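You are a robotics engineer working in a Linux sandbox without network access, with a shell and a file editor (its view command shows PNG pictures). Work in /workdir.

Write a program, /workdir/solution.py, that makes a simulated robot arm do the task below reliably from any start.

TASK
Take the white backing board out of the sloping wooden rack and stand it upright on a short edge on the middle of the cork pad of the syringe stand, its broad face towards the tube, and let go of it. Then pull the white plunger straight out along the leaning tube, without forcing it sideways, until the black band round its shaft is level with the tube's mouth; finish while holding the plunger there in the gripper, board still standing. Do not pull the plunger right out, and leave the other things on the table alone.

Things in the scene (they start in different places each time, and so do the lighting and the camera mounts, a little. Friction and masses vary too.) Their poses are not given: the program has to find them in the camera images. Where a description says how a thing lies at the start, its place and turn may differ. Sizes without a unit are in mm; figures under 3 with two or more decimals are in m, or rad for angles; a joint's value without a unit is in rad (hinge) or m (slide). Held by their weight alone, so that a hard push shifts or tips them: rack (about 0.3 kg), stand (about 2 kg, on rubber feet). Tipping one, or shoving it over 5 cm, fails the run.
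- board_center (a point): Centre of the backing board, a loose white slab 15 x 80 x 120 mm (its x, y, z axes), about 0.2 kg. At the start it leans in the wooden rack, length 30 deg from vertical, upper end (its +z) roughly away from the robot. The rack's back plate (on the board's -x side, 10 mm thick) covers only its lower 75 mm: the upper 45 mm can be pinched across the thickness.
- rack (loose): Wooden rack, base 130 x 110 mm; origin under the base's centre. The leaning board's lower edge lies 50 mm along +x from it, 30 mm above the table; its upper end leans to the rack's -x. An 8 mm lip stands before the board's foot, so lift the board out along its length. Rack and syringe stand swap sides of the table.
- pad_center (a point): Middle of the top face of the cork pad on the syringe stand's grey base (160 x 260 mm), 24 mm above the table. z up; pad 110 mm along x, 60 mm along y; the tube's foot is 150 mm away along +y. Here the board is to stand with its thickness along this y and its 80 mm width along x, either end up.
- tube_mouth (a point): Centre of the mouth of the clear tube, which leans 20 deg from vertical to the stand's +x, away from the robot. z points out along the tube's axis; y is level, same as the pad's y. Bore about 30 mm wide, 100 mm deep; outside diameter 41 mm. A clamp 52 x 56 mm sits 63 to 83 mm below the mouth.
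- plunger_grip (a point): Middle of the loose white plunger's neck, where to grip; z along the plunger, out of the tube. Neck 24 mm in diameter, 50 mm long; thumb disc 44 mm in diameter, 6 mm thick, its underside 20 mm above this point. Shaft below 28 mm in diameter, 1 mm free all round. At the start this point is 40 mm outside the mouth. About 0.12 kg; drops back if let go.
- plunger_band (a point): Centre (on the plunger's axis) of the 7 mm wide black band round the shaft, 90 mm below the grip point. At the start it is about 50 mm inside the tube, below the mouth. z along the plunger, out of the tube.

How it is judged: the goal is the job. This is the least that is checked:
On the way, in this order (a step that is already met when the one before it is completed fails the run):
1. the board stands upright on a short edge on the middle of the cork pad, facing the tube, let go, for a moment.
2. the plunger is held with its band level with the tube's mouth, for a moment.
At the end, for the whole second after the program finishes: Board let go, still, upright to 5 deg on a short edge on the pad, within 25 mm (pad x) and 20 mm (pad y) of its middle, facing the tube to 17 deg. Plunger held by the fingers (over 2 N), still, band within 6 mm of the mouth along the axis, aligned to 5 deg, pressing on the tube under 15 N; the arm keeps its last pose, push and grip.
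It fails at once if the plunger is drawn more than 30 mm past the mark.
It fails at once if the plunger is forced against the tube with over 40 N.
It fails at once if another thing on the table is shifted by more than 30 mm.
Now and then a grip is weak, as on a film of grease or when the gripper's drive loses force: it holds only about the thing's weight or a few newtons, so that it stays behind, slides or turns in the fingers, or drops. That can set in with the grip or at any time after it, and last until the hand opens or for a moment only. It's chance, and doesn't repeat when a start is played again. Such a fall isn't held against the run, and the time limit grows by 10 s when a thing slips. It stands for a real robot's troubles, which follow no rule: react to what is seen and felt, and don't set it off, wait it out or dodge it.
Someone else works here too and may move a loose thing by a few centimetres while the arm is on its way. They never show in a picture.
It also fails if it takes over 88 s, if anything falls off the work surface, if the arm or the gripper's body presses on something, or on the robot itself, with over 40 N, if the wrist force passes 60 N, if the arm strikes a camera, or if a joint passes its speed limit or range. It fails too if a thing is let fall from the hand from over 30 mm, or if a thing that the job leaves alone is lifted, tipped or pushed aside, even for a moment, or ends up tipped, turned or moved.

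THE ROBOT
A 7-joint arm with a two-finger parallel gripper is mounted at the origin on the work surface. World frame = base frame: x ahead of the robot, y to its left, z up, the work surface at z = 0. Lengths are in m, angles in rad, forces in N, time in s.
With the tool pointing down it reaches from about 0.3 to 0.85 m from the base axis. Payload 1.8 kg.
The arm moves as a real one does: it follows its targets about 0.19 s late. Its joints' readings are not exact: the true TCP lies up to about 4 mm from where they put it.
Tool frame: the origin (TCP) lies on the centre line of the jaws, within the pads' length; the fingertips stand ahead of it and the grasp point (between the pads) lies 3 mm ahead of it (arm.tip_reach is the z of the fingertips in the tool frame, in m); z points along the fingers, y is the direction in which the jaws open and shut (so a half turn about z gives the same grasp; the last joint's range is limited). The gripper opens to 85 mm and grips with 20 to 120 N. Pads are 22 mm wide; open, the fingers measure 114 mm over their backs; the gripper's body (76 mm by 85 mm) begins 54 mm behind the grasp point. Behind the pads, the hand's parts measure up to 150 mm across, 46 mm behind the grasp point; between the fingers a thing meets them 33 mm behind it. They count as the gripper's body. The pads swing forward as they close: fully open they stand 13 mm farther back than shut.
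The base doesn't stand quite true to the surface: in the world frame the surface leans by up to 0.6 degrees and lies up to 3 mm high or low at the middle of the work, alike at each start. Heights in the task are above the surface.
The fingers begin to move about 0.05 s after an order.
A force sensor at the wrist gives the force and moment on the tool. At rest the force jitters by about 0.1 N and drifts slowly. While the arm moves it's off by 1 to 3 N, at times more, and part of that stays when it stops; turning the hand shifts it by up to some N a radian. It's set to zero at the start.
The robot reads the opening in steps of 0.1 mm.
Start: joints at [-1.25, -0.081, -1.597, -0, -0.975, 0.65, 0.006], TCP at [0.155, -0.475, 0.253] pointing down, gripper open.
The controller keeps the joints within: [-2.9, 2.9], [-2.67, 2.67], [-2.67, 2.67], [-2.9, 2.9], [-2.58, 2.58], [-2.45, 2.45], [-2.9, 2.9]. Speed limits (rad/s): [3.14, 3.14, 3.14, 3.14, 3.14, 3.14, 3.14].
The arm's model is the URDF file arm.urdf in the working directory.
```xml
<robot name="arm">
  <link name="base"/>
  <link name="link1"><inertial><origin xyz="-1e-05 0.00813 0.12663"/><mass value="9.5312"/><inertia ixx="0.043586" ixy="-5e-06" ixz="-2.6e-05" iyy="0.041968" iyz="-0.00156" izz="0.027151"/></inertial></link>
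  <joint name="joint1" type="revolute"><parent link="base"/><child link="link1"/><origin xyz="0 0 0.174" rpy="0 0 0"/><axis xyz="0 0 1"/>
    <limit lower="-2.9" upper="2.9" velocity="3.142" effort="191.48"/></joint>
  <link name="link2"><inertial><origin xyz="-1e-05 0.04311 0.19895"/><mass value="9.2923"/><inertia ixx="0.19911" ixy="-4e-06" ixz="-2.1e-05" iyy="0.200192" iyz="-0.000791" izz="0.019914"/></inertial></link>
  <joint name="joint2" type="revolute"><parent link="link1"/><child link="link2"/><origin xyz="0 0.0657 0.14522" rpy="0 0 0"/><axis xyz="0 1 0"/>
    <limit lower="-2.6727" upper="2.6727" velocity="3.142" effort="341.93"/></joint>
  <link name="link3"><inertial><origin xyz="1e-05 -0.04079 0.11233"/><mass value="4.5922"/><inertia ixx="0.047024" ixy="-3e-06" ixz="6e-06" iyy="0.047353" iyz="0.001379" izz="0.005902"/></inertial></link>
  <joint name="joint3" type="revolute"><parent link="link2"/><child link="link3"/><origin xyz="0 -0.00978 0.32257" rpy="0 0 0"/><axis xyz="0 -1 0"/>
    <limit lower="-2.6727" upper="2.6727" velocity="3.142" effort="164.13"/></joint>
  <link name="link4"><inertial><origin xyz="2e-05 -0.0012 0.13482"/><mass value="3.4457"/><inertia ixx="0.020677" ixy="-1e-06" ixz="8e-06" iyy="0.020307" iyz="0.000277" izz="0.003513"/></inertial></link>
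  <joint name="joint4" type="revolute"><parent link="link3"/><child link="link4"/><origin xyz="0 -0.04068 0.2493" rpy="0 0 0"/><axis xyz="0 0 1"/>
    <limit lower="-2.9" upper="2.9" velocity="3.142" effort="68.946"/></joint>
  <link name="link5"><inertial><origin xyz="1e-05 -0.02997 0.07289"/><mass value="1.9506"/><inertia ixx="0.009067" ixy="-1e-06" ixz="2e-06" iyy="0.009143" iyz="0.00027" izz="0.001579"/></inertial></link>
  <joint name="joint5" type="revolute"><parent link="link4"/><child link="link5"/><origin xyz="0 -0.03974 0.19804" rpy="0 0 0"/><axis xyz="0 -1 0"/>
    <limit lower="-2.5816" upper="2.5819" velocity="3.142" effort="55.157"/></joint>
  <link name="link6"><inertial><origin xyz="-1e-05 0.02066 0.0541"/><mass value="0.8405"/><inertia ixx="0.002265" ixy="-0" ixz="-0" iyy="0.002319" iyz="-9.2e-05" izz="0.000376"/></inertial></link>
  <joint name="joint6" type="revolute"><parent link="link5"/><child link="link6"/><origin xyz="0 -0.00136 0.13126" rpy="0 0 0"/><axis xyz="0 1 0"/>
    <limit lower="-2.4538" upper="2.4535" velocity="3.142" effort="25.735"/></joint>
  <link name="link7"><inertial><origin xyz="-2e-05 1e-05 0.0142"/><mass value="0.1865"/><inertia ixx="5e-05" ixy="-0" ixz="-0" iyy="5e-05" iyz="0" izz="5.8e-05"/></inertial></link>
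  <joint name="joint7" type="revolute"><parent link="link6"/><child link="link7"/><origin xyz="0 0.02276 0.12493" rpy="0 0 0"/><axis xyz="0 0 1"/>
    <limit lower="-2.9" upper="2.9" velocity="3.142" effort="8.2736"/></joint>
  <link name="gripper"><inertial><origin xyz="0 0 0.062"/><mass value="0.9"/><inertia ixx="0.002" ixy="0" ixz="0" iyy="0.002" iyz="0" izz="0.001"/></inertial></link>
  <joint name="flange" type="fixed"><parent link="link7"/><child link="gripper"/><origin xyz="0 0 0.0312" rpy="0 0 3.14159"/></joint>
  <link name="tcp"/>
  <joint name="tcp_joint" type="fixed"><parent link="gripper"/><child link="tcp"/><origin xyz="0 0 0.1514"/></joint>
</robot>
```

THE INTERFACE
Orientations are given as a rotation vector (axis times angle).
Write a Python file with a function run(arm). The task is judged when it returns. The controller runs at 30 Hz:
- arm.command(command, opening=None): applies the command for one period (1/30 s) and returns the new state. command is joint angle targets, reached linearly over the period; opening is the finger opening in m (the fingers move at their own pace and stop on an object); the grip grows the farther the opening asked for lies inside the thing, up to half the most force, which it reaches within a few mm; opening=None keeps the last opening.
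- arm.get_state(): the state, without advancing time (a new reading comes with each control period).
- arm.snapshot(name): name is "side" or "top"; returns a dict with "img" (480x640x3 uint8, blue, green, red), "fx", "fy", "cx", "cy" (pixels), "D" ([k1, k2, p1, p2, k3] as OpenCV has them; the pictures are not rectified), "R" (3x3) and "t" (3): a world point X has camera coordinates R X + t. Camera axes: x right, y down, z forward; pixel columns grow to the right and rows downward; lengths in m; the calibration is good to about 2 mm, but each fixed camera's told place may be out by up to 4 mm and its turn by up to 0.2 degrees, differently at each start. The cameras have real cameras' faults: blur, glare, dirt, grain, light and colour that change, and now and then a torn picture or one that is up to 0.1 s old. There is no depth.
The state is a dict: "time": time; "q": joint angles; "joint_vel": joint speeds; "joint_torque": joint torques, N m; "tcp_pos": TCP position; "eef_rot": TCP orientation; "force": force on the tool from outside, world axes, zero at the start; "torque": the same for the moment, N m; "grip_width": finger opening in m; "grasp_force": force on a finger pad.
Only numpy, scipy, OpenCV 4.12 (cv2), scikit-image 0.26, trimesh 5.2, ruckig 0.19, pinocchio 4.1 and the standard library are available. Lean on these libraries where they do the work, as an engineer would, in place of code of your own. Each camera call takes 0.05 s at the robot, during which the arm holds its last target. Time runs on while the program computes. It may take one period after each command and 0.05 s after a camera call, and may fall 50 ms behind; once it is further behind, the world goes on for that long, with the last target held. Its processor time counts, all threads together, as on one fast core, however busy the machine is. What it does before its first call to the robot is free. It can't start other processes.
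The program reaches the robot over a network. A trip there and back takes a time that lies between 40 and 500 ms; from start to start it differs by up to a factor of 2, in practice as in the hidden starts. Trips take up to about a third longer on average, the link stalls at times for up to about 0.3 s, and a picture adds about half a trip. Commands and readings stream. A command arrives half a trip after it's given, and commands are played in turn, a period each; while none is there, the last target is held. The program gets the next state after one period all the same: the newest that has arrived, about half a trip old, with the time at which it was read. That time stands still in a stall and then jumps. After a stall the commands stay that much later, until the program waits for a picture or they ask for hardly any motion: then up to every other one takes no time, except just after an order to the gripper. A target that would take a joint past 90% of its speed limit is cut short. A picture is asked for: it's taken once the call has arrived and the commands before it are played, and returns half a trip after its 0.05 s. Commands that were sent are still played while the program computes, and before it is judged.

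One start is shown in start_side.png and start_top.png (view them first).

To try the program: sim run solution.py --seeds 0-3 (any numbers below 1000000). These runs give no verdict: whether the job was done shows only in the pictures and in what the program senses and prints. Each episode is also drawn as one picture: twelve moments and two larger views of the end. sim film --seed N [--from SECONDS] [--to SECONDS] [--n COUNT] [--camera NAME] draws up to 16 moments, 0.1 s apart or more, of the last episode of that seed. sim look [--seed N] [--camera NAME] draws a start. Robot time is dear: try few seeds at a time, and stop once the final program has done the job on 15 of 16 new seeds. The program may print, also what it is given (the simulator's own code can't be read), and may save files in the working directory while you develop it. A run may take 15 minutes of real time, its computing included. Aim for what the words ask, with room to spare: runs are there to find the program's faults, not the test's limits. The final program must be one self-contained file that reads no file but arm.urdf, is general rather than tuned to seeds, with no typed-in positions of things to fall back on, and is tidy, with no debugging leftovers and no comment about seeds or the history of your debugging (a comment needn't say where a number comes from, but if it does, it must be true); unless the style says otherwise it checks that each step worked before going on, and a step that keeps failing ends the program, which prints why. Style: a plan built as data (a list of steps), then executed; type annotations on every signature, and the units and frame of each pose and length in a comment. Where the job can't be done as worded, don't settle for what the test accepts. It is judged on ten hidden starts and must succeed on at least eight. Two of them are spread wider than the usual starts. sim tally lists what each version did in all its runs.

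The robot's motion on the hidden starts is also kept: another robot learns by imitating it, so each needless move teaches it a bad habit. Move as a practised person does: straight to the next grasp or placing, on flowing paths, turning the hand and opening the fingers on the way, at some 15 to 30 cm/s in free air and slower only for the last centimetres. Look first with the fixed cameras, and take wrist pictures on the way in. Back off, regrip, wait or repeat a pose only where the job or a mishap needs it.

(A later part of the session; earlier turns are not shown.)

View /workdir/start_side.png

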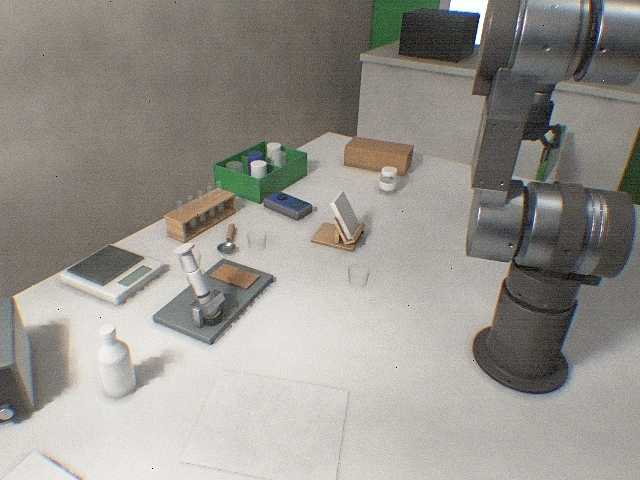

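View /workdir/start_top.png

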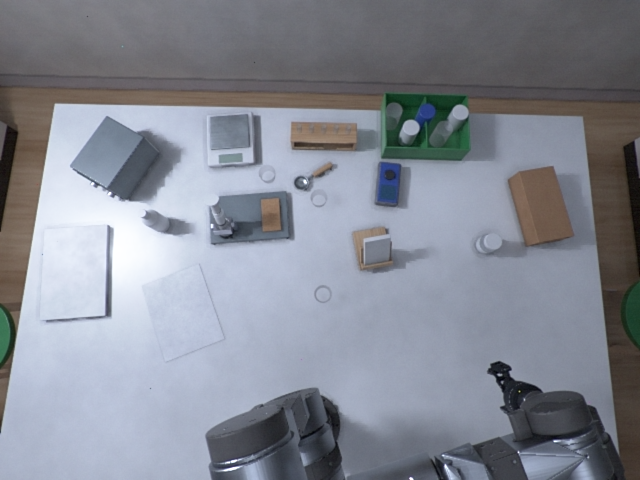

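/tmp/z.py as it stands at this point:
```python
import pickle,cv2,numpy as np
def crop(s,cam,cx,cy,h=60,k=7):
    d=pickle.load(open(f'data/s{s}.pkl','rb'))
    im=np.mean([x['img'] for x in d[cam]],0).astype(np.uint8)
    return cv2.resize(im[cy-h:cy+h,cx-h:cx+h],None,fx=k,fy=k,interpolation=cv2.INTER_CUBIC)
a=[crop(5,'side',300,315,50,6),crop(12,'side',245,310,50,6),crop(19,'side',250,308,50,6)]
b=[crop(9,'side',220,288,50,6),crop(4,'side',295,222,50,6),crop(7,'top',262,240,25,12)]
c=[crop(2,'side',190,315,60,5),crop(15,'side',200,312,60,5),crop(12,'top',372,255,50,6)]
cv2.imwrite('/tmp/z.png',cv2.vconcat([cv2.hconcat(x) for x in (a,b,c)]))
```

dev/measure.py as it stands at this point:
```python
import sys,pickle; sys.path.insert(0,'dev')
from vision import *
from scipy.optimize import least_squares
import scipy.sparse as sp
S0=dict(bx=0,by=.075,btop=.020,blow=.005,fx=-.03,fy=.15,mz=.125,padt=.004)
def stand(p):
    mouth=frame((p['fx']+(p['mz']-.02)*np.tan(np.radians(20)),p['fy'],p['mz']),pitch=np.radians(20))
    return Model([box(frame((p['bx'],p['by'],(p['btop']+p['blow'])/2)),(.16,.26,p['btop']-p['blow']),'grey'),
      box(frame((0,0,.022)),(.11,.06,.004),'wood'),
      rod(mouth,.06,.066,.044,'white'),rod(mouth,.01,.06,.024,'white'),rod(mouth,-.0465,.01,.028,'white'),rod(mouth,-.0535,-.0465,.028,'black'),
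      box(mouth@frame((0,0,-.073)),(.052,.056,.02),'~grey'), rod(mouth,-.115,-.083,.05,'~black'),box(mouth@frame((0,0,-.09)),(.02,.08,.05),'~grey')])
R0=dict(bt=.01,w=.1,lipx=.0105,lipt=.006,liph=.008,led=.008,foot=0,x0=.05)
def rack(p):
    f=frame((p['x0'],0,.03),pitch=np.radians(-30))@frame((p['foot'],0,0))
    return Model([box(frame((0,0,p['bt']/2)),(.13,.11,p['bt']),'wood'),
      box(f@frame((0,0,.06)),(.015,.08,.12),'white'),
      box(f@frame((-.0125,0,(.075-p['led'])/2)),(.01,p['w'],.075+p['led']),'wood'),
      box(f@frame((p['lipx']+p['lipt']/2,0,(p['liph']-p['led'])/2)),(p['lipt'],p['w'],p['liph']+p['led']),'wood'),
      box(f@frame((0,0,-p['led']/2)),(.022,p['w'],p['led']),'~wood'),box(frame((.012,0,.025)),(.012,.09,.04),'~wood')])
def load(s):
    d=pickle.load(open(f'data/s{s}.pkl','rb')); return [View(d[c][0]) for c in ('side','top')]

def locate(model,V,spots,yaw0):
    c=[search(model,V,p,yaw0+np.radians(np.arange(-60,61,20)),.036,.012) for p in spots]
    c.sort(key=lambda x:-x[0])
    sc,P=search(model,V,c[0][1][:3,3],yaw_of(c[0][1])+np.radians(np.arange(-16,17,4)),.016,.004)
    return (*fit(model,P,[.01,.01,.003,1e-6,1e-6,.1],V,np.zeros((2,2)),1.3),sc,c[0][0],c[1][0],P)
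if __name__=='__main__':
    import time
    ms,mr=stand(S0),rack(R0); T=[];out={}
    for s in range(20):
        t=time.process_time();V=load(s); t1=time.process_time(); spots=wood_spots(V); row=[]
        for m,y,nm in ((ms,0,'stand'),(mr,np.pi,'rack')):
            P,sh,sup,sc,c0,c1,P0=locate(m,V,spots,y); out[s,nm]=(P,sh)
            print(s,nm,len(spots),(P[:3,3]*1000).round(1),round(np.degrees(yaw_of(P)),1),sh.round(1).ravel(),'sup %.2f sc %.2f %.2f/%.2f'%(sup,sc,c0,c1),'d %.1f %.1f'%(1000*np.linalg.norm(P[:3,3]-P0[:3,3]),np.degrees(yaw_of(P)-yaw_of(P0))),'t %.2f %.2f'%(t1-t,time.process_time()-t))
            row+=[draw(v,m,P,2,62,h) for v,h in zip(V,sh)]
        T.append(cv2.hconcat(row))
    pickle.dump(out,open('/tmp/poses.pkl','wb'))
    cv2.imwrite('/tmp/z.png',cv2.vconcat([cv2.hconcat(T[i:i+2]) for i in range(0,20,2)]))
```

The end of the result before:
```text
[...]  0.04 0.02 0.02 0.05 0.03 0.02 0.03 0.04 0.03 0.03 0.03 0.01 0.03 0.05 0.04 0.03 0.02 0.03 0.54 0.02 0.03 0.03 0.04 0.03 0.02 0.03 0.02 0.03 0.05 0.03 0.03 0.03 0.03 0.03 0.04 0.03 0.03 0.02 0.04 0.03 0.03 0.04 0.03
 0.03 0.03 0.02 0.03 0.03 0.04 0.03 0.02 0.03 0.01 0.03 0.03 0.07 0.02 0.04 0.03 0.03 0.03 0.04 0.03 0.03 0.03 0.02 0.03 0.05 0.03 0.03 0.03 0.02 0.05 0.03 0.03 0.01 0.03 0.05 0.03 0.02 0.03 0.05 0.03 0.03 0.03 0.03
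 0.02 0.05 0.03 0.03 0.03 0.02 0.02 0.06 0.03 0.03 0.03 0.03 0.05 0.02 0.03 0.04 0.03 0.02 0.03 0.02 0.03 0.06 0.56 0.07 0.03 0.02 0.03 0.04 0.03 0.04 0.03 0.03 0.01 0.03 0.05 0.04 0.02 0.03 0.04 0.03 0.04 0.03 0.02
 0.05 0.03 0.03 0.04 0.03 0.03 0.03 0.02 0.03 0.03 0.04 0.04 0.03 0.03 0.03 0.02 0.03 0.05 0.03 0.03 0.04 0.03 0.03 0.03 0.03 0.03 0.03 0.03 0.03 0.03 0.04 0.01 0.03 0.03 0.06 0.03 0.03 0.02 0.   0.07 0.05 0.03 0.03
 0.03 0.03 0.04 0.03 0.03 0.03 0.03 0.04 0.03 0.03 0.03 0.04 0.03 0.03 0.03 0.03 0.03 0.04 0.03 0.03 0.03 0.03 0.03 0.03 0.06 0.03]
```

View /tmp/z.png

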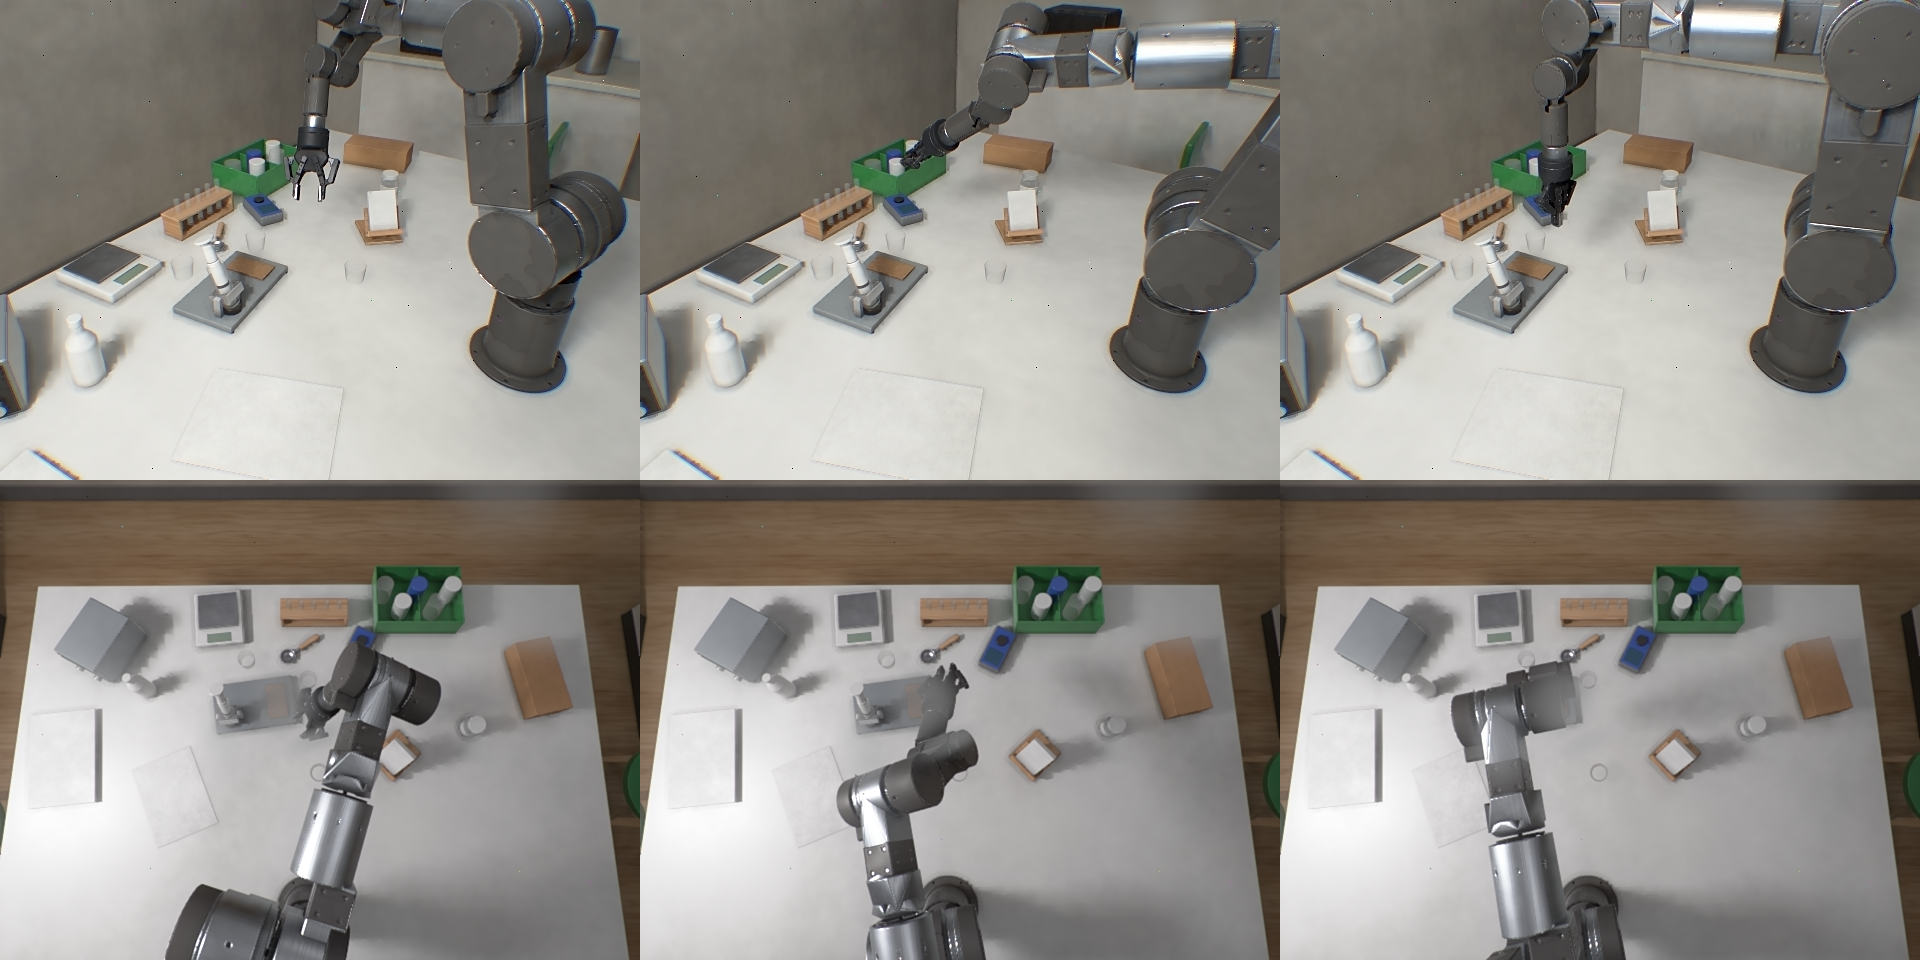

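```bash
cd /workdir; cat > solution.py <<'E'
"""Stand the backing board on the cork pad, then draw the plunger out to its mark.

Units are m, rad, N and s; places in a picture are in pixels. A pose is a 4x4 matrix. Poses, points
and forces are in the world frame unless a comment names another one:
  stand frame: on the table below the pad's middle, y towards the tube's foot, z up
  mouth frame: the middle of the tube's mouth, z out along the tube, y as the stand's
  rack frame:  on the table below the middle of its base, the board leans to -x, z up
  board frame: its centre, x thickness, y width, z length
  tool frame:  the TCP, z along the fingers, y the way the jaws move
"""
from __future__ import annotations

from collections import Counter
from dataclasses import dataclass, replace
from typing import Any, Callable, Iterable, Sequence

import cv2
import numpy as np
import pinocchio as pin
import ruckig
from scipy.spatial.transform import Rotation

Array = np.ndarray
Vector = Sequence[float] | Array
cv2.setNumThreads(1)


class Mishap(Exception):
    """A step did not work; the message says what was seen or felt."""


# ---------------------------------------------------------------- poses

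def frame(pos: Vector = (0, 0, 0), yaw: float = 0.0, pitch: float = 0.0, roll: float = 0.0) -> Array:
    """Pose at pos (m), turned about z, the new y and the new x (rad), in its parent's frame."""
    pose = np.eye(4)
    pose[:3, :3] = pin.rpy.rpyToMatrix(roll, pitch, yaw)
    pose[:3, 3] = pos
    return pose


def shifted(pose: Array, move: Vector) -> Array:
    """The pose moved by `move` (m) in its parent's frame."""
    return frame(move) @ pose


def twisted(pose: Array, twist: Vector) -> Array:
    """The pose moved by twist[:3] (m) and turned by twist[3:] (rotation vector, rad) in its own frame."""
    step = frame(twist[:3])
    step[:3, :3] = pin.exp3(np.array(twist[3:], float))
    return pose @ step


def apply(pose: Array, points: Array) -> Array:
    """Points (m) given in the pose's frame, in its parent's frame."""
    return points @ pose[:3, :3].T + pose[:3, 3]


def inverse(pose: Array) -> Array:
    return np.linalg.inv(pose)


def gap(a: Array, b: Array) -> tuple[float, float]:
    """Distance (m) and angle (rad) between two poses."""
    return float(np.linalg.norm(a[:3, 3] - b[:3, 3])), float(np.linalg.norm(pin.log3(a[:3, :3].T @ b[:3, :3])))


def bearing(point: Array) -> float:
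    """Direction (rad) of a point or vector about the world's z axis."""
    return float(np.arctan2(point[1], point[0]))


# The work surface (world frame; m, rad), averaged from the cameras over many starts.
SURFACE = frame((0, 0, 0.003), pitch=0.007, roll=0.003)


def on_table(point: Vector, yaw: float) -> Array:
    """Pose of a thing that rests on the surface at x, y = point[:2] (m), turned by yaw (rad)."""
    return SURFACE @ frame((point[0], point[1], 0), yaw)


# ---------------------------------------------------------------- shapes of the things

# How each material looks in the coarse search: (warmth, brightness), 0 to 1.
WOOD, GREY, WHITE, BLACK = (1.0, 0.6), (0.0, 0.3), (0.0, 1.0), (0.0, 0.2)


@dataclass
class Solid:
    """A convex prism along its own z."""
    pose: Array                  # of its centre, in the thing's frame
    outline: Array               # corners of its cross-section, anticlockwise (m, own frame)
    height: float                # m
    look: tuple[float, float]
    exact: bool                  # False: it only hides and colours; its edges are not fitted


def box(pose: Array, size: Vector, look: tuple[float, float], exact: bool = True) -> Solid:
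    """Box of the given size (m), centred on pose (thing's frame)."""
    corners = np.array([[1, 1], [-1, 1], [-1, -1], [1, -1]]) * np.array(size[:2]) / 2
    return Solid(pose, corners, size[2], look, exact)


def rod(axis: Array, low: float, high: float, diameter: float, look: tuple[float, float],
        exact: bool = True) -> Solid:
    """Cylinder from z = low to z = high (m) of the pose `axis` (thing's frame)."""
    angles = np.linspace(0, 2 * np.pi, 16, endpoint=False)
    corners = np.c_[np.cos(angles), np.sin(angles)] * diameter / 2
    return Solid(axis @ frame((0, 0, (low + high) / 2)), corners, high - low, look, exact)


class Model:
    """A thing's shape: faces to cast rays at, and points along its edges (m, the thing's frame)."""

    def __init__(self, solids: list[Solid], spacing: float = 0.007) -> None:
        edges, planes, starts = [], [], []
        for solid in solids:
            count = len(solid.outline)
            up = solid.pose[:3, 2]
            top = apply(solid.pose, np.c_[solid.outline, np.full(count, solid.height / 2)])
            low = top - solid.height * up
            out = np.cross(np.roll(top, -1, 0) - top, up)
            out /= np.linalg.norm(out, axis=1, keepdims=True)
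            starts.append(len(planes))
            planes += [(*n, n @ p) for n, p in [*zip(out, top), (up, top[0]), (-up, low[0])]]
            for i in range(count if solid.exact else 0):
                j = (i + 1) % count
                for a, b, other, rounded in ((top[i], top[j], up, False), (low[i], low[j], -up, False),
                                             (low[i], top[i], out[i - 1], count > 4)):
                    length = np.linalg.norm(b - a)
                    n = max(1, round(length / spacing))
                    edges += [(*(a + (b - a) * (k + 0.5) / n), *(b - a) / length, *out[i], *other, rounded)
                              for k in range(n)]
        self.points, self.tangents, self.face_a, self.face_b, rounded = np.hsplit(np.array(edges), [3, 6, 9, 12])
        self.rounded = rounded[:, 0] > 0
        self.planes, self.starts = np.array(planes), np.array(starts)
        self.looks = np.array([solid.look for solid in solids])

    def cast(self, eye: Array, targets: Array) -> Array:
        """Share of the way from eye to each target (m, thing's frame) where each solid is met, or inf."""
        rate = (targets - eye) @ self.planes[:, :3].T
        with np.errstate(divide="ignore", invalid="ignore"):
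            at = (self.planes[:, 3] - self.planes[:, :3] @ eye) / rate
        enter = np.maximum.reduceat(np.where(rate < 0, at, -np.inf), self.starts, axis=1)
        leave = np.minimum.reduceat(np.where(rate >= 0, at, np.inf), self.starts, axis=1)
        return np.where(enter < leave, enter, np.inf)

    def facing(self, eye: Array) -> Array:
        """Indices of the edge points that show from eye (m, thing's frame)."""
        rays = eye - self.points
        a, b = (rays * self.face_a).sum(1) > 0, (rays * self.face_b).sum(1) > 0
        index = np.flatnonzero(np.where(self.rounded, a ^ b, a | b))
        return index[self.cast(eye, self.points[index]).min(1) > 0.9995]


# Sizes (m) are the task's; those it leaves out were measured in the pictures.
BOARD_SIZE = np.array([0.015, 0.080, 0.120])                     # m, board frame
PAD_HEIGHT = 0.024                                               # m above the table
STROKE = 0.050                                                   # m from the band at rest to the mouth
NECK_WIDTH, SHAFT_WIDTH, BAND_WIDTH = 0.024, 0.028, 0.007        # m
MOUTH = frame((-0.009, 0.149, 0.131), pitch=np.radians(20))      # stand frame
PLUNGER_TOP = MOUTH @ frame((0, 0, 0.066))                       # stand frame, at rest
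SEAT = frame((0.051, 0, 0.030), pitch=np.radians(-30))           # rack frame: the board's lower edge
BOARD_IN_RACK = SEAT @ frame((0, 0, BOARD_SIZE[2] / 2))          # rack frame
BOARD_ON_PAD = frame((0, 0, PAD_HEIGHT + BOARD_SIZE[2] / 2), yaw=np.pi / 2)     # stand frame

BOARD = Model([box(frame(), BOARD_SIZE, WHITE)], spacing=0.004)
RACK_PARTS = [
    box(frame((0, 0, 0.004)), (0.130, 0.110, 0.008), WOOD),                            # base
    box(SEAT @ frame((-0.0125, 0, 0.0335)), (0.010, 0.099, 0.083), WOOD),              # back plate
    box(SEAT @ frame((0.013, 0, 0.002)), (0.008, 0.099, 0.019), WOOD),                 # lip
    box(SEAT @ frame((0, 0, -0.004)), (0.020, 0.099, 0.008), WOOD, exact=False),       # ledge
    box(frame((0.012, 0, 0.025)), (0.012, 0.090, 0.040), WOOD, exact=False),           # prop
]
RACK = Model([*RACK_PARTS, box(BOARD_IN_RACK, BOARD_SIZE, WHITE)])
STAND = Model([
    box(frame((-0.0005, 0.0755, 0.0105)), (0.160, 0.259, 0.014), GREY),                # base
    box(frame((0, 0, PAD_HEIGHT - 0.003)), (0.110, 0.060, 0.006), WOOD),               # pad
    rod(MOUTH, 0.060, 0.066, 0.044, WHITE),                                            # thumb disc
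    rod(MOUTH, 0.010, 0.060, NECK_WIDTH, WHITE),                                       # neck
    rod(MOUTH, -0.0465, 0.010, SHAFT_WIDTH, WHITE),                                    # shaft
    rod(MOUTH, -0.0535, -0.0465, SHAFT_WIDTH, BLACK),                                  # band
    box(MOUTH @ frame((0, 0, -0.073)), (0.052, 0.056, 0.020), GREY, exact=False),      # clamp
    box(MOUTH @ frame((0, 0, -0.100)), (0.045, 0.070, 0.034), BLACK, exact=False),     # foot and posts
])


# ---------------------------------------------------------------- seeing

# Points 1 cm apart over the arm's reach, at the pad's height (m).
REACH_GRID = np.stack(np.meshgrid(np.arange(0.28, 0.85, 0.01), np.arange(-0.55, 0.55, 0.01), [PAD_HEIGHT],
                                  indexing="ij"), -1)[:, :, 0]


def sample(image: Array, pixels: Array) -> Array:
    """The image's values at an (n, m, 2) array of pixel places."""
    return cv2.remap(image, pixels.astype(np.float32), None, cv2.INTER_LINEAR, borderMode=cv2.BORDER_REPLICATE)


class View:
    """One rectified picture, and what is known to block the sight in it."""

    def __init__(self, camera: str, shot: dict[str, Any], balls: Array) -> None:
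        """balls: rows of x, y, z, radius (m) that cover the arm."""
        lens = np.array([[shot["fx"], 0, shot["cx"]], [0, shot["fy"], shot["cy"]], [0, 0, 1]])
        turn = np.array(shot["R"])
        self.camera, self.balls = camera, balls
        self.screens: list[tuple[Model, Array]] = []      # other things and their poses
        self.matrix, self.eye = lens @ turn, -turn.T @ np.array(shot["t"])
        image = cv2.undistort(shot["img"], lens, np.array(shot["D"], float)).astype(np.float32) + 10
        self.colour = cv2.sqrt(image)
        blue, green, red = cv2.split(cv2.log(cv2.GaussianBlur(image, (0, 0), 1.2)))
        warmth = np.minimum(red - green, (red - blue) / 2)
        warmth -= np.median(sample(warmth, self.project(REACH_GRID)))
        self.cues = cv2.merge([np.clip(warmth, 0, 0.15), green])

    def project(self, points: Array) -> Array:
        """Pixel places of points (m)."""
        seen = (points - self.eye) @ self.matrix.T
        return seen[..., :2] / seen[..., 2:]

    def clear(self, points: Array) -> Array:
        """Which of the points (m) are hidden neither by the arm nor by a screen."""
        rays, centres = points - self.eye, self.balls[:, :3] - self.eye
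        reach = np.linalg.norm(rays, axis=1, keepdims=True)
        along = rays / reach @ centres.T
        free = ~(((centres**2).sum(1) - along**2 < self.balls[:, 3] ** 2) & (along < reach + 0.02)).any(1)
        for model, pose in self.screens:
            back = inverse(pose)
            free &= model.cast(apply(back, self.eye), apply(back, points)).min(1) > 0.998
        return free

    def edges_of(self, model: Model, pose: Array) -> Array:
        """Indices of the model's edge points that show when it is at pose."""
        index = model.facing(apply(inverse(pose), self.eye))
        return index[self.clear(apply(pose, model.points[index]))]

    def find_edges(self, points: Array, tangents: Array, shift: Array, reach: float) -> tuple[Array, Array, Array]:
        """Look `reach` px to both sides of each edge point (m), seen `shift` px off its told place.

        Returns the edge's normal in the picture, its offset along that (px) and its clarity (0 to 1).
        """
        pixels = self.project(points)
        along = self.project(points + 0.001 * tangents) - pixels
        along /= np.linalg.norm(along, axis=1, keepdims=True)
        normal = along[:, ::-1] * [1, -1]
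        offsets = np.arange(-reach - 1, reach + 1.01, 0.5)
        lines = (pixels + shift)[:, None] + offsets[None, :, None] * normal[:, None]
        profile = sum(sample(self.colour, lines + k * along[:, None]) for k in (-1, 0, 1)) / 3
        slope = np.linalg.norm(profile[:, 2:] - profile[:, :-2], axis=2)
        inner, offsets = slope[:, 1:-1], offsets[2:-2]
        peak = (inner >= slope[:, :-2]) & (inner > slope[:, 2:])
        best = (peak * inner / (inner + 0.5) * np.exp(-0.5 * (offsets / (0.6 * reach)) ** 2)).argmax(1)
        rows = np.arange(len(points))
        before, at, after = (slope[rows, best + k] for k in range(3))
        fine = 0.25 * np.clip((before - after) / np.minimum(before - 2 * at + after, -1e-6), -1, 1)
        return normal, offsets[best] + fine, peak[rows, best] * at**2 / (at**2 + 0.3**2)

    def template(self, model: Model, pose: Array, size: int = 28) -> tuple[Array, Array]:
        """Points (m) seen on the model at pose and on the table round it, and how each should look."""
        outline = self.project(apply(pose, model.points[::4]))
        pixels = np.stack(np.meshgrid(*np.linspace(outline.min(0) - 8, outline.max(0) + 8, size).T), -1)
        back = inverse(pose)
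        eye = apply(back, self.eye)
        rays = np.c_[pixels.reshape(-1, 2), np.ones(size * size)] @ (back[:3, :3] @ inverse(self.matrix)).T
        hits = model.cast(eye, eye + rays)
        depth = hits.min(1)
        on = np.isfinite(depth)
        near = cv2.dilate(on.reshape(size, size).astype(np.uint8), np.ones((5, 5))).ravel() > 0
        depth[~on] = -eye[2] / rays[~on, 2]
        points = apply(pose, eye + rays * depth[:, None])[near]
        looks = np.where(on[:, None], model.looks[hits.argmin(1)], WHITE)[near]
        free = self.clear(points)
        return points[free], looks[free]


@dataclass
class Sighting:
    pose: Array                  # of the thing
    shifts: dict[str, Array]     # per camera: how far its told calibration is out there (px)
    support: float               # share of the thing's edges found where the pose puts them


def wood_spots(views: list[View]) -> list[Array]:
    """Middles (m) of the largest patches of wood or cork within reach."""
    heat = sum(cv2.GaussianBlur(sample(v.cues, v.project(REACH_GRID))[..., 0], (0, 0), 2.5) for v in views)
    peaks = np.argwhere((heat == cv2.dilate(heat, np.ones((9, 9)))) & (heat > 0.2 * heat.max()))
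    return [REACH_GRID[i, j] for i, j in sorted(peaks, key=lambda p: -heat[p[0], p[1]])[:8]]


def search(model: Model, views: list[View], start: Array, turns: Iterable[float], radius: float,
           step: float) -> tuple[float, Array]:
    """Best match of colours, and its pose, within radius (m) of start and turned by one of turns (deg)."""
    span = np.arange(-radius, radius + step / 2, step)
    moves = np.stack(np.meshgrid(span, span, [0]), -1).reshape(-1, 3)
    best = (-np.inf, start)
    for turn in turns:
        pose = start @ frame(yaw=np.radians(turn))
        score, total = np.zeros(len(moves)), 1
        for view in views:
            points, looks = view.template(model, pose)
            if len(points) < 60:
                continue
            seen = ((points - view.eye) @ view.matrix.T).astype(np.float32) \
                + (moves @ view.matrix.T).astype(np.float32)[:, None]
            cues = sample(view.cues, cv2.merge([seen[..., 0] / seen[..., 2], seen[..., 1] / seen[..., 2]]))
            for k, (weight, noise) in enumerate(((0.6, 0.01), (0.4, 0.03))):
                want, got = looks[:, k] - looks[:, k].mean(), np.ascontiguousarray(cues[..., k])
                score += weight * (got @ want) / (want.std() + 0.01) / np.hypot(got.std(1), noise)
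            total += len(points)
        if score.max() / total > best[0]:
            best = (score.max() / total, shifted(pose, moves[score.argmax()]))
    return best


def fit(model: Model, views: list[View], start: Array, spread: Vector, shifts: dict[str, Array] | None = None,
        reaches: Vector = (4, 4, 3, 2, 2, 1.5)) -> Sighting:
    """Fit the model's edges to the pictures, looking as far as each of reaches (px) in turn.

    spread: how far the pose may be from start along (m) and about (rad) its own axes.
    The cameras' shifts (px) are fitted too unless they are given.
    """
    state = np.zeros(6 + 2 * len(views))
    known = np.array([shifts[v.camera] if shifts else (0, 0) for v in views])
    prior = np.diag(np.maximum(np.r_[spread, np.full(known.size, 0 if shifts else 1.3)], 1e-6) ** -2.0)
    shown = [view.edges_of(model, start) for view in views]
    if sum(map(len, shown)) < 20:
        return Sighting(start, shifts or {}, 0.0)
    for reach in reaches:
        pose, found = twisted(start, state[:6]), []
        for k, (view, index) in enumerate(zip(views, shown)):
            if len(index) == 0:
                continue
            own = slice(6 + 2 * k, 8 + 2 * k)
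            points = apply(pose, model.points[index])
            normal, offset, clarity = view.find_edges(points, model.tangents[index] @ pose[:3, :3].T,
                                                      known[k] + state[own], reach)
            moved = view.project(points + 1e-4 * pose[:3, :3].T[:, None]) - view.project(points)
            slope = (moved * normal).sum(2).T / 1e-4
            rows = np.zeros((len(index), len(state)))
            rows[:, :3], rows[:, 3:6], rows[:, own] = slope, np.cross(model.points[index], slope), normal
            found.append((rows, offset, clarity))
        rows, offset, clarity = (np.concatenate(part) for part in zip(*found))
        step = np.zeros_like(state)
        for _ in range(4):
            weight = clarity / (1 + ((offset - rows @ step) / (0.35 * reach)) ** 2) ** 2
            step = np.linalg.solve(rows.T @ (rows * weight[:, None]) + prior,
                                   rows.T @ (weight * offset) - prior @ state)
        state += step
    support = float(np.mean(clarity * (np.abs(offset - rows @ step) < 0.8)))
    fitted = {view.camera: shift for view, shift in zip(views, state[6:].reshape(-1, 2))}
    return Sighting(twisted(start, state[:6]), shifts or fitted, support)


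def best_of(sightings: Iterable[Sighting]) -> Sighting:
    return max(sightings, key=lambda sighting: sighting.support)


def locate(model: Model, views: list[View], yaw: float) -> Sighting:
    """Find a thing that has a patch of wood colour and is turned within 70 deg of yaw (rad)."""
    tries = [search(model, views, on_table(spot, yaw), range(-60, 61, 15), 0.036, 0.012)
             for spot in wood_spots(views)]
    if not tries:
        raise Mishap("nothing of wood or cork shows in the pictures")
    _, pose = search(model, views, max(tries, key=lambda t: t[0])[1], range(-16, 17, 4), 0.016, 0.004)
    pose = on_table(pose[:3, 3], bearing(pose[:3, 0]))
    return best_of(fit(model, views, pose @ frame(yaw=turn), (0.01, 0.01, 0.001, 0, 0, 0.1))
                   for turn in (-0.1, 0, 0.1))


def relocate(model: Model, views: list[View], last: Sighting) -> Sighting:
    """Find a thing again that may have been pushed some centimetres; keeps `last` if it has not."""
    flat = (0.01, 0.01, 0, 0, 0, 0.1)
    _, pose = search(model, views, last.pose, range(-24, 25, 8), 0.064, 0.008)
    _, pose = search(model, views, pose, (-4, 0, 4), 0.008, 0.004)
    stayed = fit(model, views, last.pose, flat, last.shifts)
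    now = best_of([replace(stayed, support=stayed.support + 0.03), fit(model, views, pose, flat, last.shifts)])
    distance, angle = gap(now.pose, last.pose)
    return replace(last, support=now.support) if distance < 0.003 and angle < 0.03 else now


def band_height(view: View, stand: Sighting) -> float | None:
    """How far out of the tube's mouth the black band is (m, mouth frame z); None if it does not show."""
    mouth = stand.pose @ MOUTH
    step = 0.0005
    heights = np.arange(-0.064, 0.030, step)
    angles = bearing(apply(inverse(mouth), view.eye)) + np.linspace(-0.7, 0.7, 9)
    z, a = np.meshgrid(heights, angles, indexing="ij")
    points = apply(mouth, np.stack([np.cos(a) * SHAFT_WIDTH / 2, np.sin(a) * SHAFT_WIDTH / 2, z], -1))
    light = sample(view.colour, view.project(points) + stand.shifts[view.camera]).mean((1, 2))
    width = round(BAND_WIDTH / step)
    light = np.convolve(light, np.ones(width // 2) / (width // 2), "same")
    dip = 1 - light[width:-width] / np.minimum(light[:-2 * width], light[2 * width:])
    dip *= view.clear(points[:, 4])[width:-width]
    return float(heights[width + dip.argmax()]) if dip.max() > 0.08 else None


# ---------------------------------------------------------------- moving

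PERIOD = 1 / 30                  # s
FREE_SPEED = 0.28                # m/s
TURN_SPEED = 1.4                 # rad/s, of the hand
JOINT_SPEED = 2.3                # rad/s
BUMP_FORCE = 12.0                # N at the wrist that no free move should meet
POSTURE = np.array([0, 0.1, -1.6, 0, -1.0, 0.4, 0])              # rad; the spare joint is used to stay near it
POSTURE_WEIGHTS = np.array([0, 0.5, 1.0, 0.5, 1.0, 0.5, 0])


def rounded_path(corners: list[Array], radius: float) -> Array:
    """Points (m) along a line through the corners (m), each cut from up to radius (m) away."""
    corners = [c for i, c in enumerate(corners) if i == 0 or np.linalg.norm(c - corners[i - 1]) > 1e-5]
    points, u = [corners[0]], np.linspace(0, 1, 25)[:, None]
    for before, corner, after in zip(corners, corners[1:], corners[2:]):
        a, b = (corner + (p - corner) * min(0.5, radius / np.linalg.norm(p - corner)) for p in (before, after))
        points += list((1 - u) ** 2 * a + 2 * u * (1 - u) * corner + u**2 * b)
    return np.array([*points, corners[-1]])


def pace(length: float, speed: float) -> Array:
    """Share of a way of the given length (m) covered after each period, at up to speed (m/s)."""
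    task, motion = ruckig.InputParameter(1), ruckig.Trajectory(1)
    task.target_position, task.max_velocity = [length], [speed]
    task.max_acceleration, task.max_jerk = [0.7], [4.0]
    ruckig.Ruckig(1).calculate(task, motion)
    times = np.linspace(0, motion.duration, int(motion.duration / PERIOD) + 2)[1:]
    return np.array([motion.at_time(t)[0][0] for t in times]) / length


class Robot:
    """The arm, driven by poses of its TCP."""

    def __init__(self, arm: Any) -> None:
        self.model = pin.buildModelFromUrdf("arm.urdf")
        self.data, self.tool = self.model.createData(), self.model.getFrameId("tcp")
        self.arm = arm
        self.state: dict[str, Any] = arm.get_state()
        self.joints = np.array(self.state["q"])          # rad, as last ordered
        self.target = self.forward(self.joints)          # TCP pose, as last ordered
        self.opening: float | None = None                # m, as last ordered

    @property
    def pose(self) -> Array:
        """TCP pose, as last read."""
        return self.forward(np.array(self.state["q"]))

    @property
    def force(self) -> Array:
        return np.array(self.state["force"])

    def forward(self, joints: Array) -> Array:
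        """TCP pose at the given joint angles (rad)."""
        pin.framesForwardKinematics(self.model, self.data, joints)
        return self.data.oMf[self.tool].homogeneous

    def solve(self, goal: Array, joints: Array) -> Array:
        """Joint angles (rad) near the given ones that put the TCP at goal."""
        distance, angle = gap(goal, self.forward(joints))
        drift = min(1.0, 5 * distance + angle) * POSTURE_WEIGHTS * (POSTURE - joints)
        for _ in range(30):
            now = self.forward(joints)
            error = np.r_[goal[:3, 3] - now[:3, 3], pin.log3(goal[:3, :3] @ now[:3, :3].T)]
            if np.linalg.norm(error) < 1e-5:
                break
            jacobian = pin.computeFrameJacobian(self.model, self.data, joints, self.tool, pin.LOCAL_WORLD_ALIGNED)
            step = drift + jacobian.T @ np.linalg.solve(jacobian @ jacobian.T + 1e-5 * np.eye(6),
                                                        error - jacobian @ drift)
            joints = np.clip(joints + step / max(1.0, np.abs(step).max() / 0.4),
                             self.model.lowerPositionLimit + 0.06, self.model.upperPositionLimit - 0.06)
            drift = np.zeros(7)
        return joints

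    def strain(self, goal: Array) -> float:
        """How far from its easy posture the arm is with the TCP at goal; inf if it is out of reach."""
        joints = self.solve(goal, np.r_[bearing(goal[:3, 3]), POSTURE[1:]])
        if max(gap(goal, self.forward(joints))) > 1e-3:
            return np.inf
        return float(np.sum((POSTURE_WEIGHTS * (joints - POSTURE)) ** 2) + 0.2 * joints[6] ** 2)

    def tick(self, target: Array | None = None) -> None:
        """Spend a period going to the TCP pose `target` (more if a joint would be too fast), or holding."""
        target = self.target if target is None else target
        joints = self.solve(target, self.joints)
        if gap(target, self.forward(joints))[0] > 0.002:
            raise Mishap(f"the arm cannot reach {target[:3, 3].round(3)}")
        parts = int(np.abs(joints - self.joints).max() / (JOINT_SPEED * PERIOD)) + 1
        for between in np.linspace(self.joints, joints, parts + 1)[1:]:
            self.state = self.arm.command(between, self.opening)
        self.joints, self.target = joints, target

    def wait(self, until: Callable[[], bool], timeout: float) -> bool:
        """Hold still until the condition is met, for at most timeout (s)."""
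        for _ in range(round(timeout / PERIOD)):
            if until():
                return True
            self.tick()
        return until()

    def arrived(self, within: float = 0.002) -> bool:
        """Whether the TCP is within the given distance (m) of its target."""
        return gap(self.pose, self.target)[0] < within

    def route(self, goal: Array, via: Sequence[Array] = (), speed: float = FREE_SPEED,
              straight: tuple[float, float] = (0.0, 0.0)) -> list[Array]:
        """TCP poses, one per period, to goal past the points via (m), at up to speed (m/s).

        The hand turns on the way, but not in the first straight[0] and the last straight[1] (m) of it.
        """
        path = rounded_path([self.target[:3, 3], *via, goal[:3, 3]], 0.07)
        marks = np.r_[0, np.cumsum(np.linalg.norm(np.diff(path, axis=0), axis=1))]
        length = max(marks[-1], 1e-4)
        # The hand's turn is taken apart from the base's swing, so the last joint goes the short way.
        swings = bearing(self.target[:3, 3]), bearing(goal[:3, 3])
        first, last = (frame(yaw=-s)[:3, :3] @ p[:3, :3] for s, p in zip(swings, (self.target, goal)))
        turn = Rotation.from_matrix(first.T @ last).as_rotvec()
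        begin, end = np.array(straight) / max(length, sum(straight) / 0.7)
        turning = 1 - begin - end
        speed = min(speed, TURN_SPEED * turning * length / (np.linalg.norm(turn) + 1e-6))
        poses = []
        for share in pace(length, speed):
            u = np.clip((share - begin) / turning, 0, 1)
            u = u * u * (3 - 2 * u) if begin or end else u
            pose = frame([np.interp(share * length, marks, axis) for axis in path.T],
                         swings[0] + u * (swings[1] - swings[0]))
            pose[:3, :3] = pose[:3, :3] @ first @ pin.exp3(u * turn)
            poses.append(pose)
        return poses

    def follow(self, poses: list[Array], watch: Callable[[], None] | None = None) -> None:
        """Run through TCP poses; stops short at a bump, or if `watch` raises a Mishap."""
        calm = self.force
        for pose in poses:
            self.tick(pose)
            if np.linalg.norm(self.force - calm) > BUMP_FORCE:
                self.tick(self.pose)
                raise Mishap("the hand ran into something")
            if watch:
                watch()

    def balls(self) -> Array:
        """Rows of x, y, z, radius (m) that cover the arm and the hand."""
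        tool = self.pose
        at = [self.data.oMi[i].translation.copy() for i in (2, 3, 5, 6)]
        palm, half = apply(tool, np.array([0, 0, -0.09])), self.state["grip_width"] / 2
        limbs = [(np.zeros(3), at[0], 0.11), (at[0], at[1], 0.10), (at[1], at[2], 0.08), (at[2], at[3], 0.10),
                 (at[3], palm, 0.048)]
        for side in (-1, 1):
            knuckle, pad, tip = apply(tool, np.array([[0, 0.04, -0.06], [0, half + 0.015, -0.025],
                                                      [0, half + 0.005, 0.014]]) * [1, side, 1])
            limbs += [(knuckle, pad, 0.024), (pad, tip, 0.015)]
        return np.vstack([np.linspace([*a, radius], [*b, radius], 8) for a, b, radius in limbs])

    def look(self, *cameras: str) -> list[View]:
        views = []
        for camera in cameras:
            shot = self.arm.snapshot(camera)
            self.state = self.arm.get_state()
            views.append(View(camera, shot, self.balls()))
        return views


# ---------------------------------------------------------------- the job

#JOB
E
cat > dev/job.py <<'E'
SEEN = 0.45                      # support from which a thing counts as found
OPEN = 0.056                     # m between the pads when they come to a thing or leave it
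FIRM = 20.0                      # N on a pad, at least, in a sound grip
PINCH = frame((0, 0, 0.047), yaw=np.pi / 2, roll=np.pi)          # TCP in the board frame, 35 mm of pad on it
HALF_TURN = frame(yaw=np.pi)     # tool frame: gives the same grasp
NECK_GRIP = frame((0, 0, 0.033))                                 # mouth frame: where the pads cross the axis
SLANT = np.radians(65)           # between fingers and plunger, so that the thumb disc stays clear of the hand


class Job:
    """What is known of the scene, and the steps that change it."""

    rack: Sighting
    stand: Sighting
    board: Array                 # its pose while it is not in the hand
    grasp: Array                 # TCP pose of the next grasp
    held: Array                  # the board's pose in the tool frame

    def __init__(self, robot: Robot) -> None:
        self.robot = robot
        self.side: View | None = None

    def refind(self, model: Model, last: Sighting, name: str, board: Array | None = None) -> Sighting:
        for cameras in (("side",), ("side", "top"), ("side", "top")):
            views = self.robot.look(*cameras)
            for view in views:
                view.screens = [] if board is None else [(BOARD, board)]
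            now = relocate(model, views, last)
            print(name, 'support %.2f' % now.support, np.round(gap(now.pose, last.pose), 4), self.robot.state['time'])
            self.side = views[0]
            if now.support > SEEN:
                return now
        raise Mishap(f"the {name} is not where it was")

    def over_plunger(self, start: Array, goal: Array, hang: float) -> list[Array]:
        """Points (m) to pass between start and goal (m) so that what hangs `hang` (m) below the TCP clears."""
        top = (self.stand.pose @ PLUNGER_TOP)[:3, 3]
        way = goal - start
        length = np.linalg.norm(way[:2]) + 1e-6
        nearest = (top - start)[:2] @ way[:2] / length**2
        if np.linalg.norm((start + np.clip(nearest, 0, 1) * way - top)[:2]) > 0.125:
            return [start, goal]
        points = [start + np.clip(nearest + s / length, 0, 1) * way for s in (-0.11, 0.11)]
        points = [np.r_[p[:2], max(p[2], top[2] + hang + 0.035)] for p in points]
        return [p for p in (start, *points, goal)
                if p is not start and p is not goal or all(np.linalg.norm((p - o)[:2]) > 0.04 for o in points)]

    def survey(self) -> None:
        views = self.robot.look("top", "side")
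        self.stand, self.rack = locate(STAND, views, 0.0), locate(RACK, views, np.pi)
        print('survey', self.stand.support, self.rack.support, self.stand.pose[:3, 3], self.rack.pose[:3, 3])
        if min(self.stand.support, self.rack.support) < SEEN:
            raise Mishap("the rack and the stand do not both show")
        self.board = self.rack.pose @ BOARD_IN_RACK

    def reach_board(self) -> None:
        robot = self.robot
        pinch = min((PINCH, PINCH @ HALF_TURN), key=lambda p: robot.strain(self.board @ p))
        before = self.board @ pinch @ frame((0, 0, -0.06))
        lead = apply(before, np.array([0, 0, -0.05]))
        robot.opening = OPEN
        robot.follow(robot.route(before, self.over_plunger(robot.target[:3, 3], lead, 0.025), straight=(0, 0.02)))
        self.rack = self.refind(RACK, self.rack, "rack")
        self.board = self.rack.pose @ BOARD_IN_RACK
        self.grasp, self.held = self.board @ pinch, inverse(pinch)

    def close_in(self) -> None:
        robot = self.robot
        aside = np.linalg.norm(apply(inverse(self.grasp), robot.target[:3, 3])[:2])
        via = [apply(self.grasp, np.array([0, 0, -0.055]))] if aside > 0.005 else []
        robot.follow(robot.route(self.grasp, via, 0.10))

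    def grip_board(self) -> None:
        robot = self.robot
        self.close_in()
        robot.wait(lambda: robot.arrived(0.012), 1.0)
        robot.opening = 0.0
        robot.wait(lambda: robot.state["grasp_force"] > FIRM and robot.state["grip_width"] < BOARD_SIZE[0] + .003, 1.5)
        self.feel_board()

    def feel_board(self) -> None:
        if abs(self.robot.state["grip_width"] - BOARD_SIZE[0]) > 0.005:
            raise Mishap("the board is not between the fingers")

    def place_pose(self) -> Array:
        spots = [self.stand.pose @ BOARD_ON_PAD @ turn @ inverse(self.held) for turn in (frame(), HALF_TURN)]
        return min(spots, key=self.robot.strain)

    def carry_board(self) -> None:
        robot = self.robot
        out = robot.target[:3, 3] + 0.09 * self.board[:3, 2]
        above = shifted(self.place_pose(), (0, 0, 0.045))
        via = self.over_plunger(out + [0, 0, 0.03], above[:3, 3] + [0, 0, 0.05], 0.11)
        robot.follow(robot.route(above, [out, *via], straight=(0.08, 0.02)), self.feel_board)
        self.stand = self.refind(STAND, self.stand, "stand", robot.target @ self.held)
        self.side.screens = [(STAND, self.stand.pose)]
        seen = fit(BOARD, [self.side], robot.pose @ self.held, (0.002, 0.01, 0.01, 0.1, 0, 0), self.stand.shifts)
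        d = inverse(robot.pose @ self.held) @ seen.pose
        print('inhand', seen.support, d[:3, 3].round(4), pin.log3(d[:3, :3]).round(3))

    def set_board_down(self) -> None:
        robot = self.robot
        place = self.place_pose()
        robot.follow(robot.route(shifted(place, (0, 0, 0.007)), speed=0.08), self.feel_board)
        calm = robot.force
        for depth in np.arange(0.007, -0.015, -0.012 * PERIOD):
            robot.tick(shifted(place, (0, 0, depth)))
            if (robot.force - calm)[2] > 2.5:
                break
        else:
            raise Mishap("the board did not meet the pad")
        print('touch', depth, (robot.pose - place)[:3, 3], robot.state['time'])
        robot.tick(shifted(place, (0, 0, robot.pose[2, 3] - place[2, 3])))
        self.board = self.stand.pose @ BOARD_ON_PAD
        robot.opening = OPEN
        robot.wait(lambda: robot.state["grip_width"] > 0.022, 1.5)

    def neck_grasp(self) -> Array:
        def effort(pose: Array) -> float:
            wrist = apply(pose, np.array([0, 0, -0.38]))
            return self.robot.strain(pose) + 400 * max(0.0, 0.28 - np.linalg.norm(wrist[:2])) ** 2
        neck = self.stand.pose @ MOUTH @ NECK_GRIP
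        return min((neck @ frame(yaw=yaw) @ frame(pitch=-SLANT, roll=np.pi) @ frame((0, 0, -0.008))
                    for yaw in np.radians(range(-20, 81, 10))), key=effort)

    def reach_plunger(self) -> None:
        robot = self.robot
        grasp = inverse(self.stand.pose) @ self.neck_grasp()
        before = self.stand.pose @ grasp @ frame((0, 0, -0.065))
        robot.follow(robot.route(before, [robot.target[:3, 3] + [0, 0, 0.08]], straight=(0.04, 0.0)))
        self.stand = self.refind(STAND, self.stand, "stand", self.board)
        self.grasp = self.stand.pose @ grasp
        print('band rest', band_height(self.side, self.stand))
        self.side.screens = [(STAND, self.stand.pose)]
        seen = fit(BOARD, [self.side], self.board, (0.01, 0.01, 0, 0, 0, 0.1), self.stand.shifts)
        d = inverse(self.board) @ seen.pose
        print('standing', seen.support, d[:3, 3].round(4), pin.log3(d[:3, :3]).round(3))

    def give_way(self) -> Array:
        axis = (self.stand.pose @ MOUTH)[:3, 2]
        push = self.robot.force - self.calm
        push -= (push @ axis) * axis
        size = np.linalg.norm(push)
        return push / (size + 1e-9) * np.clip(size - 1.5, 0, 20) * 0.0005 * PERIOD

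    def grip_plunger(self) -> None:
        robot = self.robot
        self.close_in()
        robot.opening = 0.042
        robot.wait(robot.arrived, 1.0)
        self.calm = robot.force
        for opening in np.arange(0.042, -0.02, -0.025 * PERIOD):
            robot.opening = max(opening, 0.010)
            robot.tick(shifted(robot.target, self.give_way()))
            if robot.state["grasp_force"] > FIRM and robot.state["grip_width"] < NECK_WIDTH + .002:
                break
        robot.opening = 0.010
        print('neck', robot.state["grip_width"], (inverse(self.grasp) @ robot.target)[:3, 3].round(4), robot.force - self.calm, robot.state['time'])

    def draw_plunger(self) -> None:
        robot = self.robot
        axis = (self.stand.pose @ MOUTH)[:3, 2]
        for share in np.diff(np.r_[0, pace(STROKE, 0.05), np.ones(12)]):
            robot.tick(shifted(robot.target, share * STROKE * axis + self.give_way()))
        print('band', band_height(robot.look("side")[0], self.stand), robot.force - self.calm, robot.state['time'])


def run(arm: Any) -> None:
    job = Job(Robot(arm))
    for step in (job.survey, job.reach_board, job.grip_board, job.carry_board, job.set_board_down,
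                 job.reach_plunger, job.grip_plunger, job.draw_plunger):
        try:
            step()
        except Mishap as mishap:
            print(step.__name__, mishap)
            job.robot.wait(lambda: False, 1.0)
            job.robot.look("side", "top")
            return
E
sed -i '/^#JOB/d' solution.py; cp solution.py dev/head.py
cat > dev/wrap.py <<'E'


_run = run
def run(arm):
    import pickle, time
    log=[]; shots=[]
    class W:
        tip_reach=arm.tip_reach
        def get_state(s): return arm.get_state()
        def command(s,q,o=None):
            st=arm.command(q,o); log.append((np.array(q),o,st)); return st
        def snapshot(s,n):
            r=arm.snapshot(n); shots.append((n,r,arm.get_state(),len(log))); return r
    try: _run(W())
    finally:
        name='data/run_%d.pkl'%time.time_ns(); pickle.dump((log,shots),open(name,'wb')); print('LOG',name)
E
cat > dev/go.sh <<'E'
#!/bin/bash
cd /workdir; cat solution.py dev/wrap.py > logged.py
sim run logged.py --seeds $1 $2 > /tmp/run.log 2>&1
python - <<'P'
import re,os
t=open('/tmp/run.log').read()
for blk in re.split(r'(?m)^(?=seed \d+:)',t):
    m=re.match(r'seed (\d+):',blk); n=re.search(r'LOG (\S+)',blk)
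    if m and n: os.rename(n[1],f'data/r{m[1]}.pkl')
print(re.sub(r' *LOG \S+\n','',t))
P
E
chmod +x dev/go.sh; cat dev/head.py dev/job.py > solution.py
cat > dev/offline.py <<'E'
import sys,pickle,time; sys.path.insert(0,'.')
from solution import *
np.set_printoptions(suppress=True,linewidth=200,precision=2)
class A:
    def get_state(s): return dict(q=np.array([-1.25,-0.081,-1.597,0,-0.975,0.65,0.006]),grip_width=.085,force=np.zeros(3),time=0)
r=Robot(A())
for s in range(20):
    d=pickle.load(open(f'data/s{s}.pkl','rb'));o=[]
    for k in (0,1):
        t=time.process_time();V=[View(c,d[c][k],r.balls()) for c in ('top','side')]
        o.append((locate(STAND,V,0),locate(RACK,V,np.pi)));t=time.process_time()-t
    t1=time.process_time();re=[relocate(m,V[1:],x) for m,x in zip((STAND,RACK),o[0])];t1=time.process_time()-t1
    print(s,'t %.2f %.2f'%(t,t1),np.array([x.support for x in (*o[0],*re)]),np.array([gap(a.pose,b.pose) for a,b in zip(*o)]).ravel()*[1000,57,1000,57],np.array([gap(a.pose,b.pose)[0] for a,b in zip(o[0],re)])*1000,round(band_height(V[1],o[0][0])*1000,1))
E
OMP_NUM_THREADS=1 python dev/offline.py
```

```text
0 t 0.31 0.09 [0.71 0.76 0.89 0.81] [0.05 0.01 0.26 0.21] [0. 0.] -51.5
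1 t 0.29 0.08 [0.83 0.83 0.87 0.87] [0.02 0.   0.04 0.02] [0. 0.] -51.5
2 t 0.28 0.09 [0.83 0.84 0.88 0.92] [0.08 0.01 0.26 0.17] [0. 0.] -51.0
3 t 0.33 0.09 [0.86 0.84 0.94 0.87] [0.04 0.01 0.17 0.02] [0. 0.] -51.0
4 t 0.49 0.09 [0.77 0.81 0.88 0.92] [0.33 0.03 0.18 0.21] [0. 0.] -51.5
5 t 0.30 0.08 [0.84 0.78 0.9  0.85] [0.16 0.   0.08 0.05] [0. 0.] -51.0
6 t 0.33 0.08 [0.84 0.7  0.91 0.69] [0.25 0.04 0.35 0.93] [0. 0.] -51.0
7 t 0.32 0.09 [0.85 0.74 0.94 0.79] [0.05 0.01 0.21 0.26] [0. 0.] -51.0
8 t 0.28 0.08 [0.88 0.83 0.92 0.89] [0.01 0.01 0.02 0.  ] [0. 0.] -51.0
9 t 0.27 0.08 [0.81 0.72 0.96 0.81] [0.1  0.02 0.03 0.  ] [0. 0.] -51.5
10 t 0.34 0.08 [0.86 0.86 0.88 0.92] [0.06 0.01 0.17 0.16] [0. 0.] -51.5
11 t 0.28 0.08 [0.82 0.74 0.89 0.73] [1.02 0.01 0.56 1.69] [0. 0.] -51.0
12 t 0.32 0.08 [0.87 0.83 0.96 0.93] [0.08 0.   0.01 0.01] [0. 0.] -51.0
13 t 0.34 0.09 [0.84 0.74 0.98 0.82] [0.58 0.17 0.41 0.08] [0. 0.] -51.0
14 t 0.33 0.08 [0.82 0.75 0.85 0.88] [0.08 0.04 0.39 0.11] [0. 0.] -51.5
15 t 0.28 0.09 [0.79 0.78 0.85 0.85] [0.02 0.01 0.13 0.14] [0. 0.] -51.5
16 t 0.28 0.08 [0.81 0.79 0.91 0.85] [0.21 0.06 0.06 0.03] [0. 0.] -51.0
17 t 0.29 0.08 [0.87 0.8  0.93 0.89] [0.23 0.03 0.09 0.33] [0. 0.] -51.5
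18 t 0.33 0.09 [0.84 0.72 0.93 0.71] [0.11 0.02 0.05 0.07] [0. 0.] -51.0
19 t 0.42 0.09 [0.8  0.68 0.9  0.77] [0.01 0.01 0.07 0.  ] [0. 0.] -51.0
```

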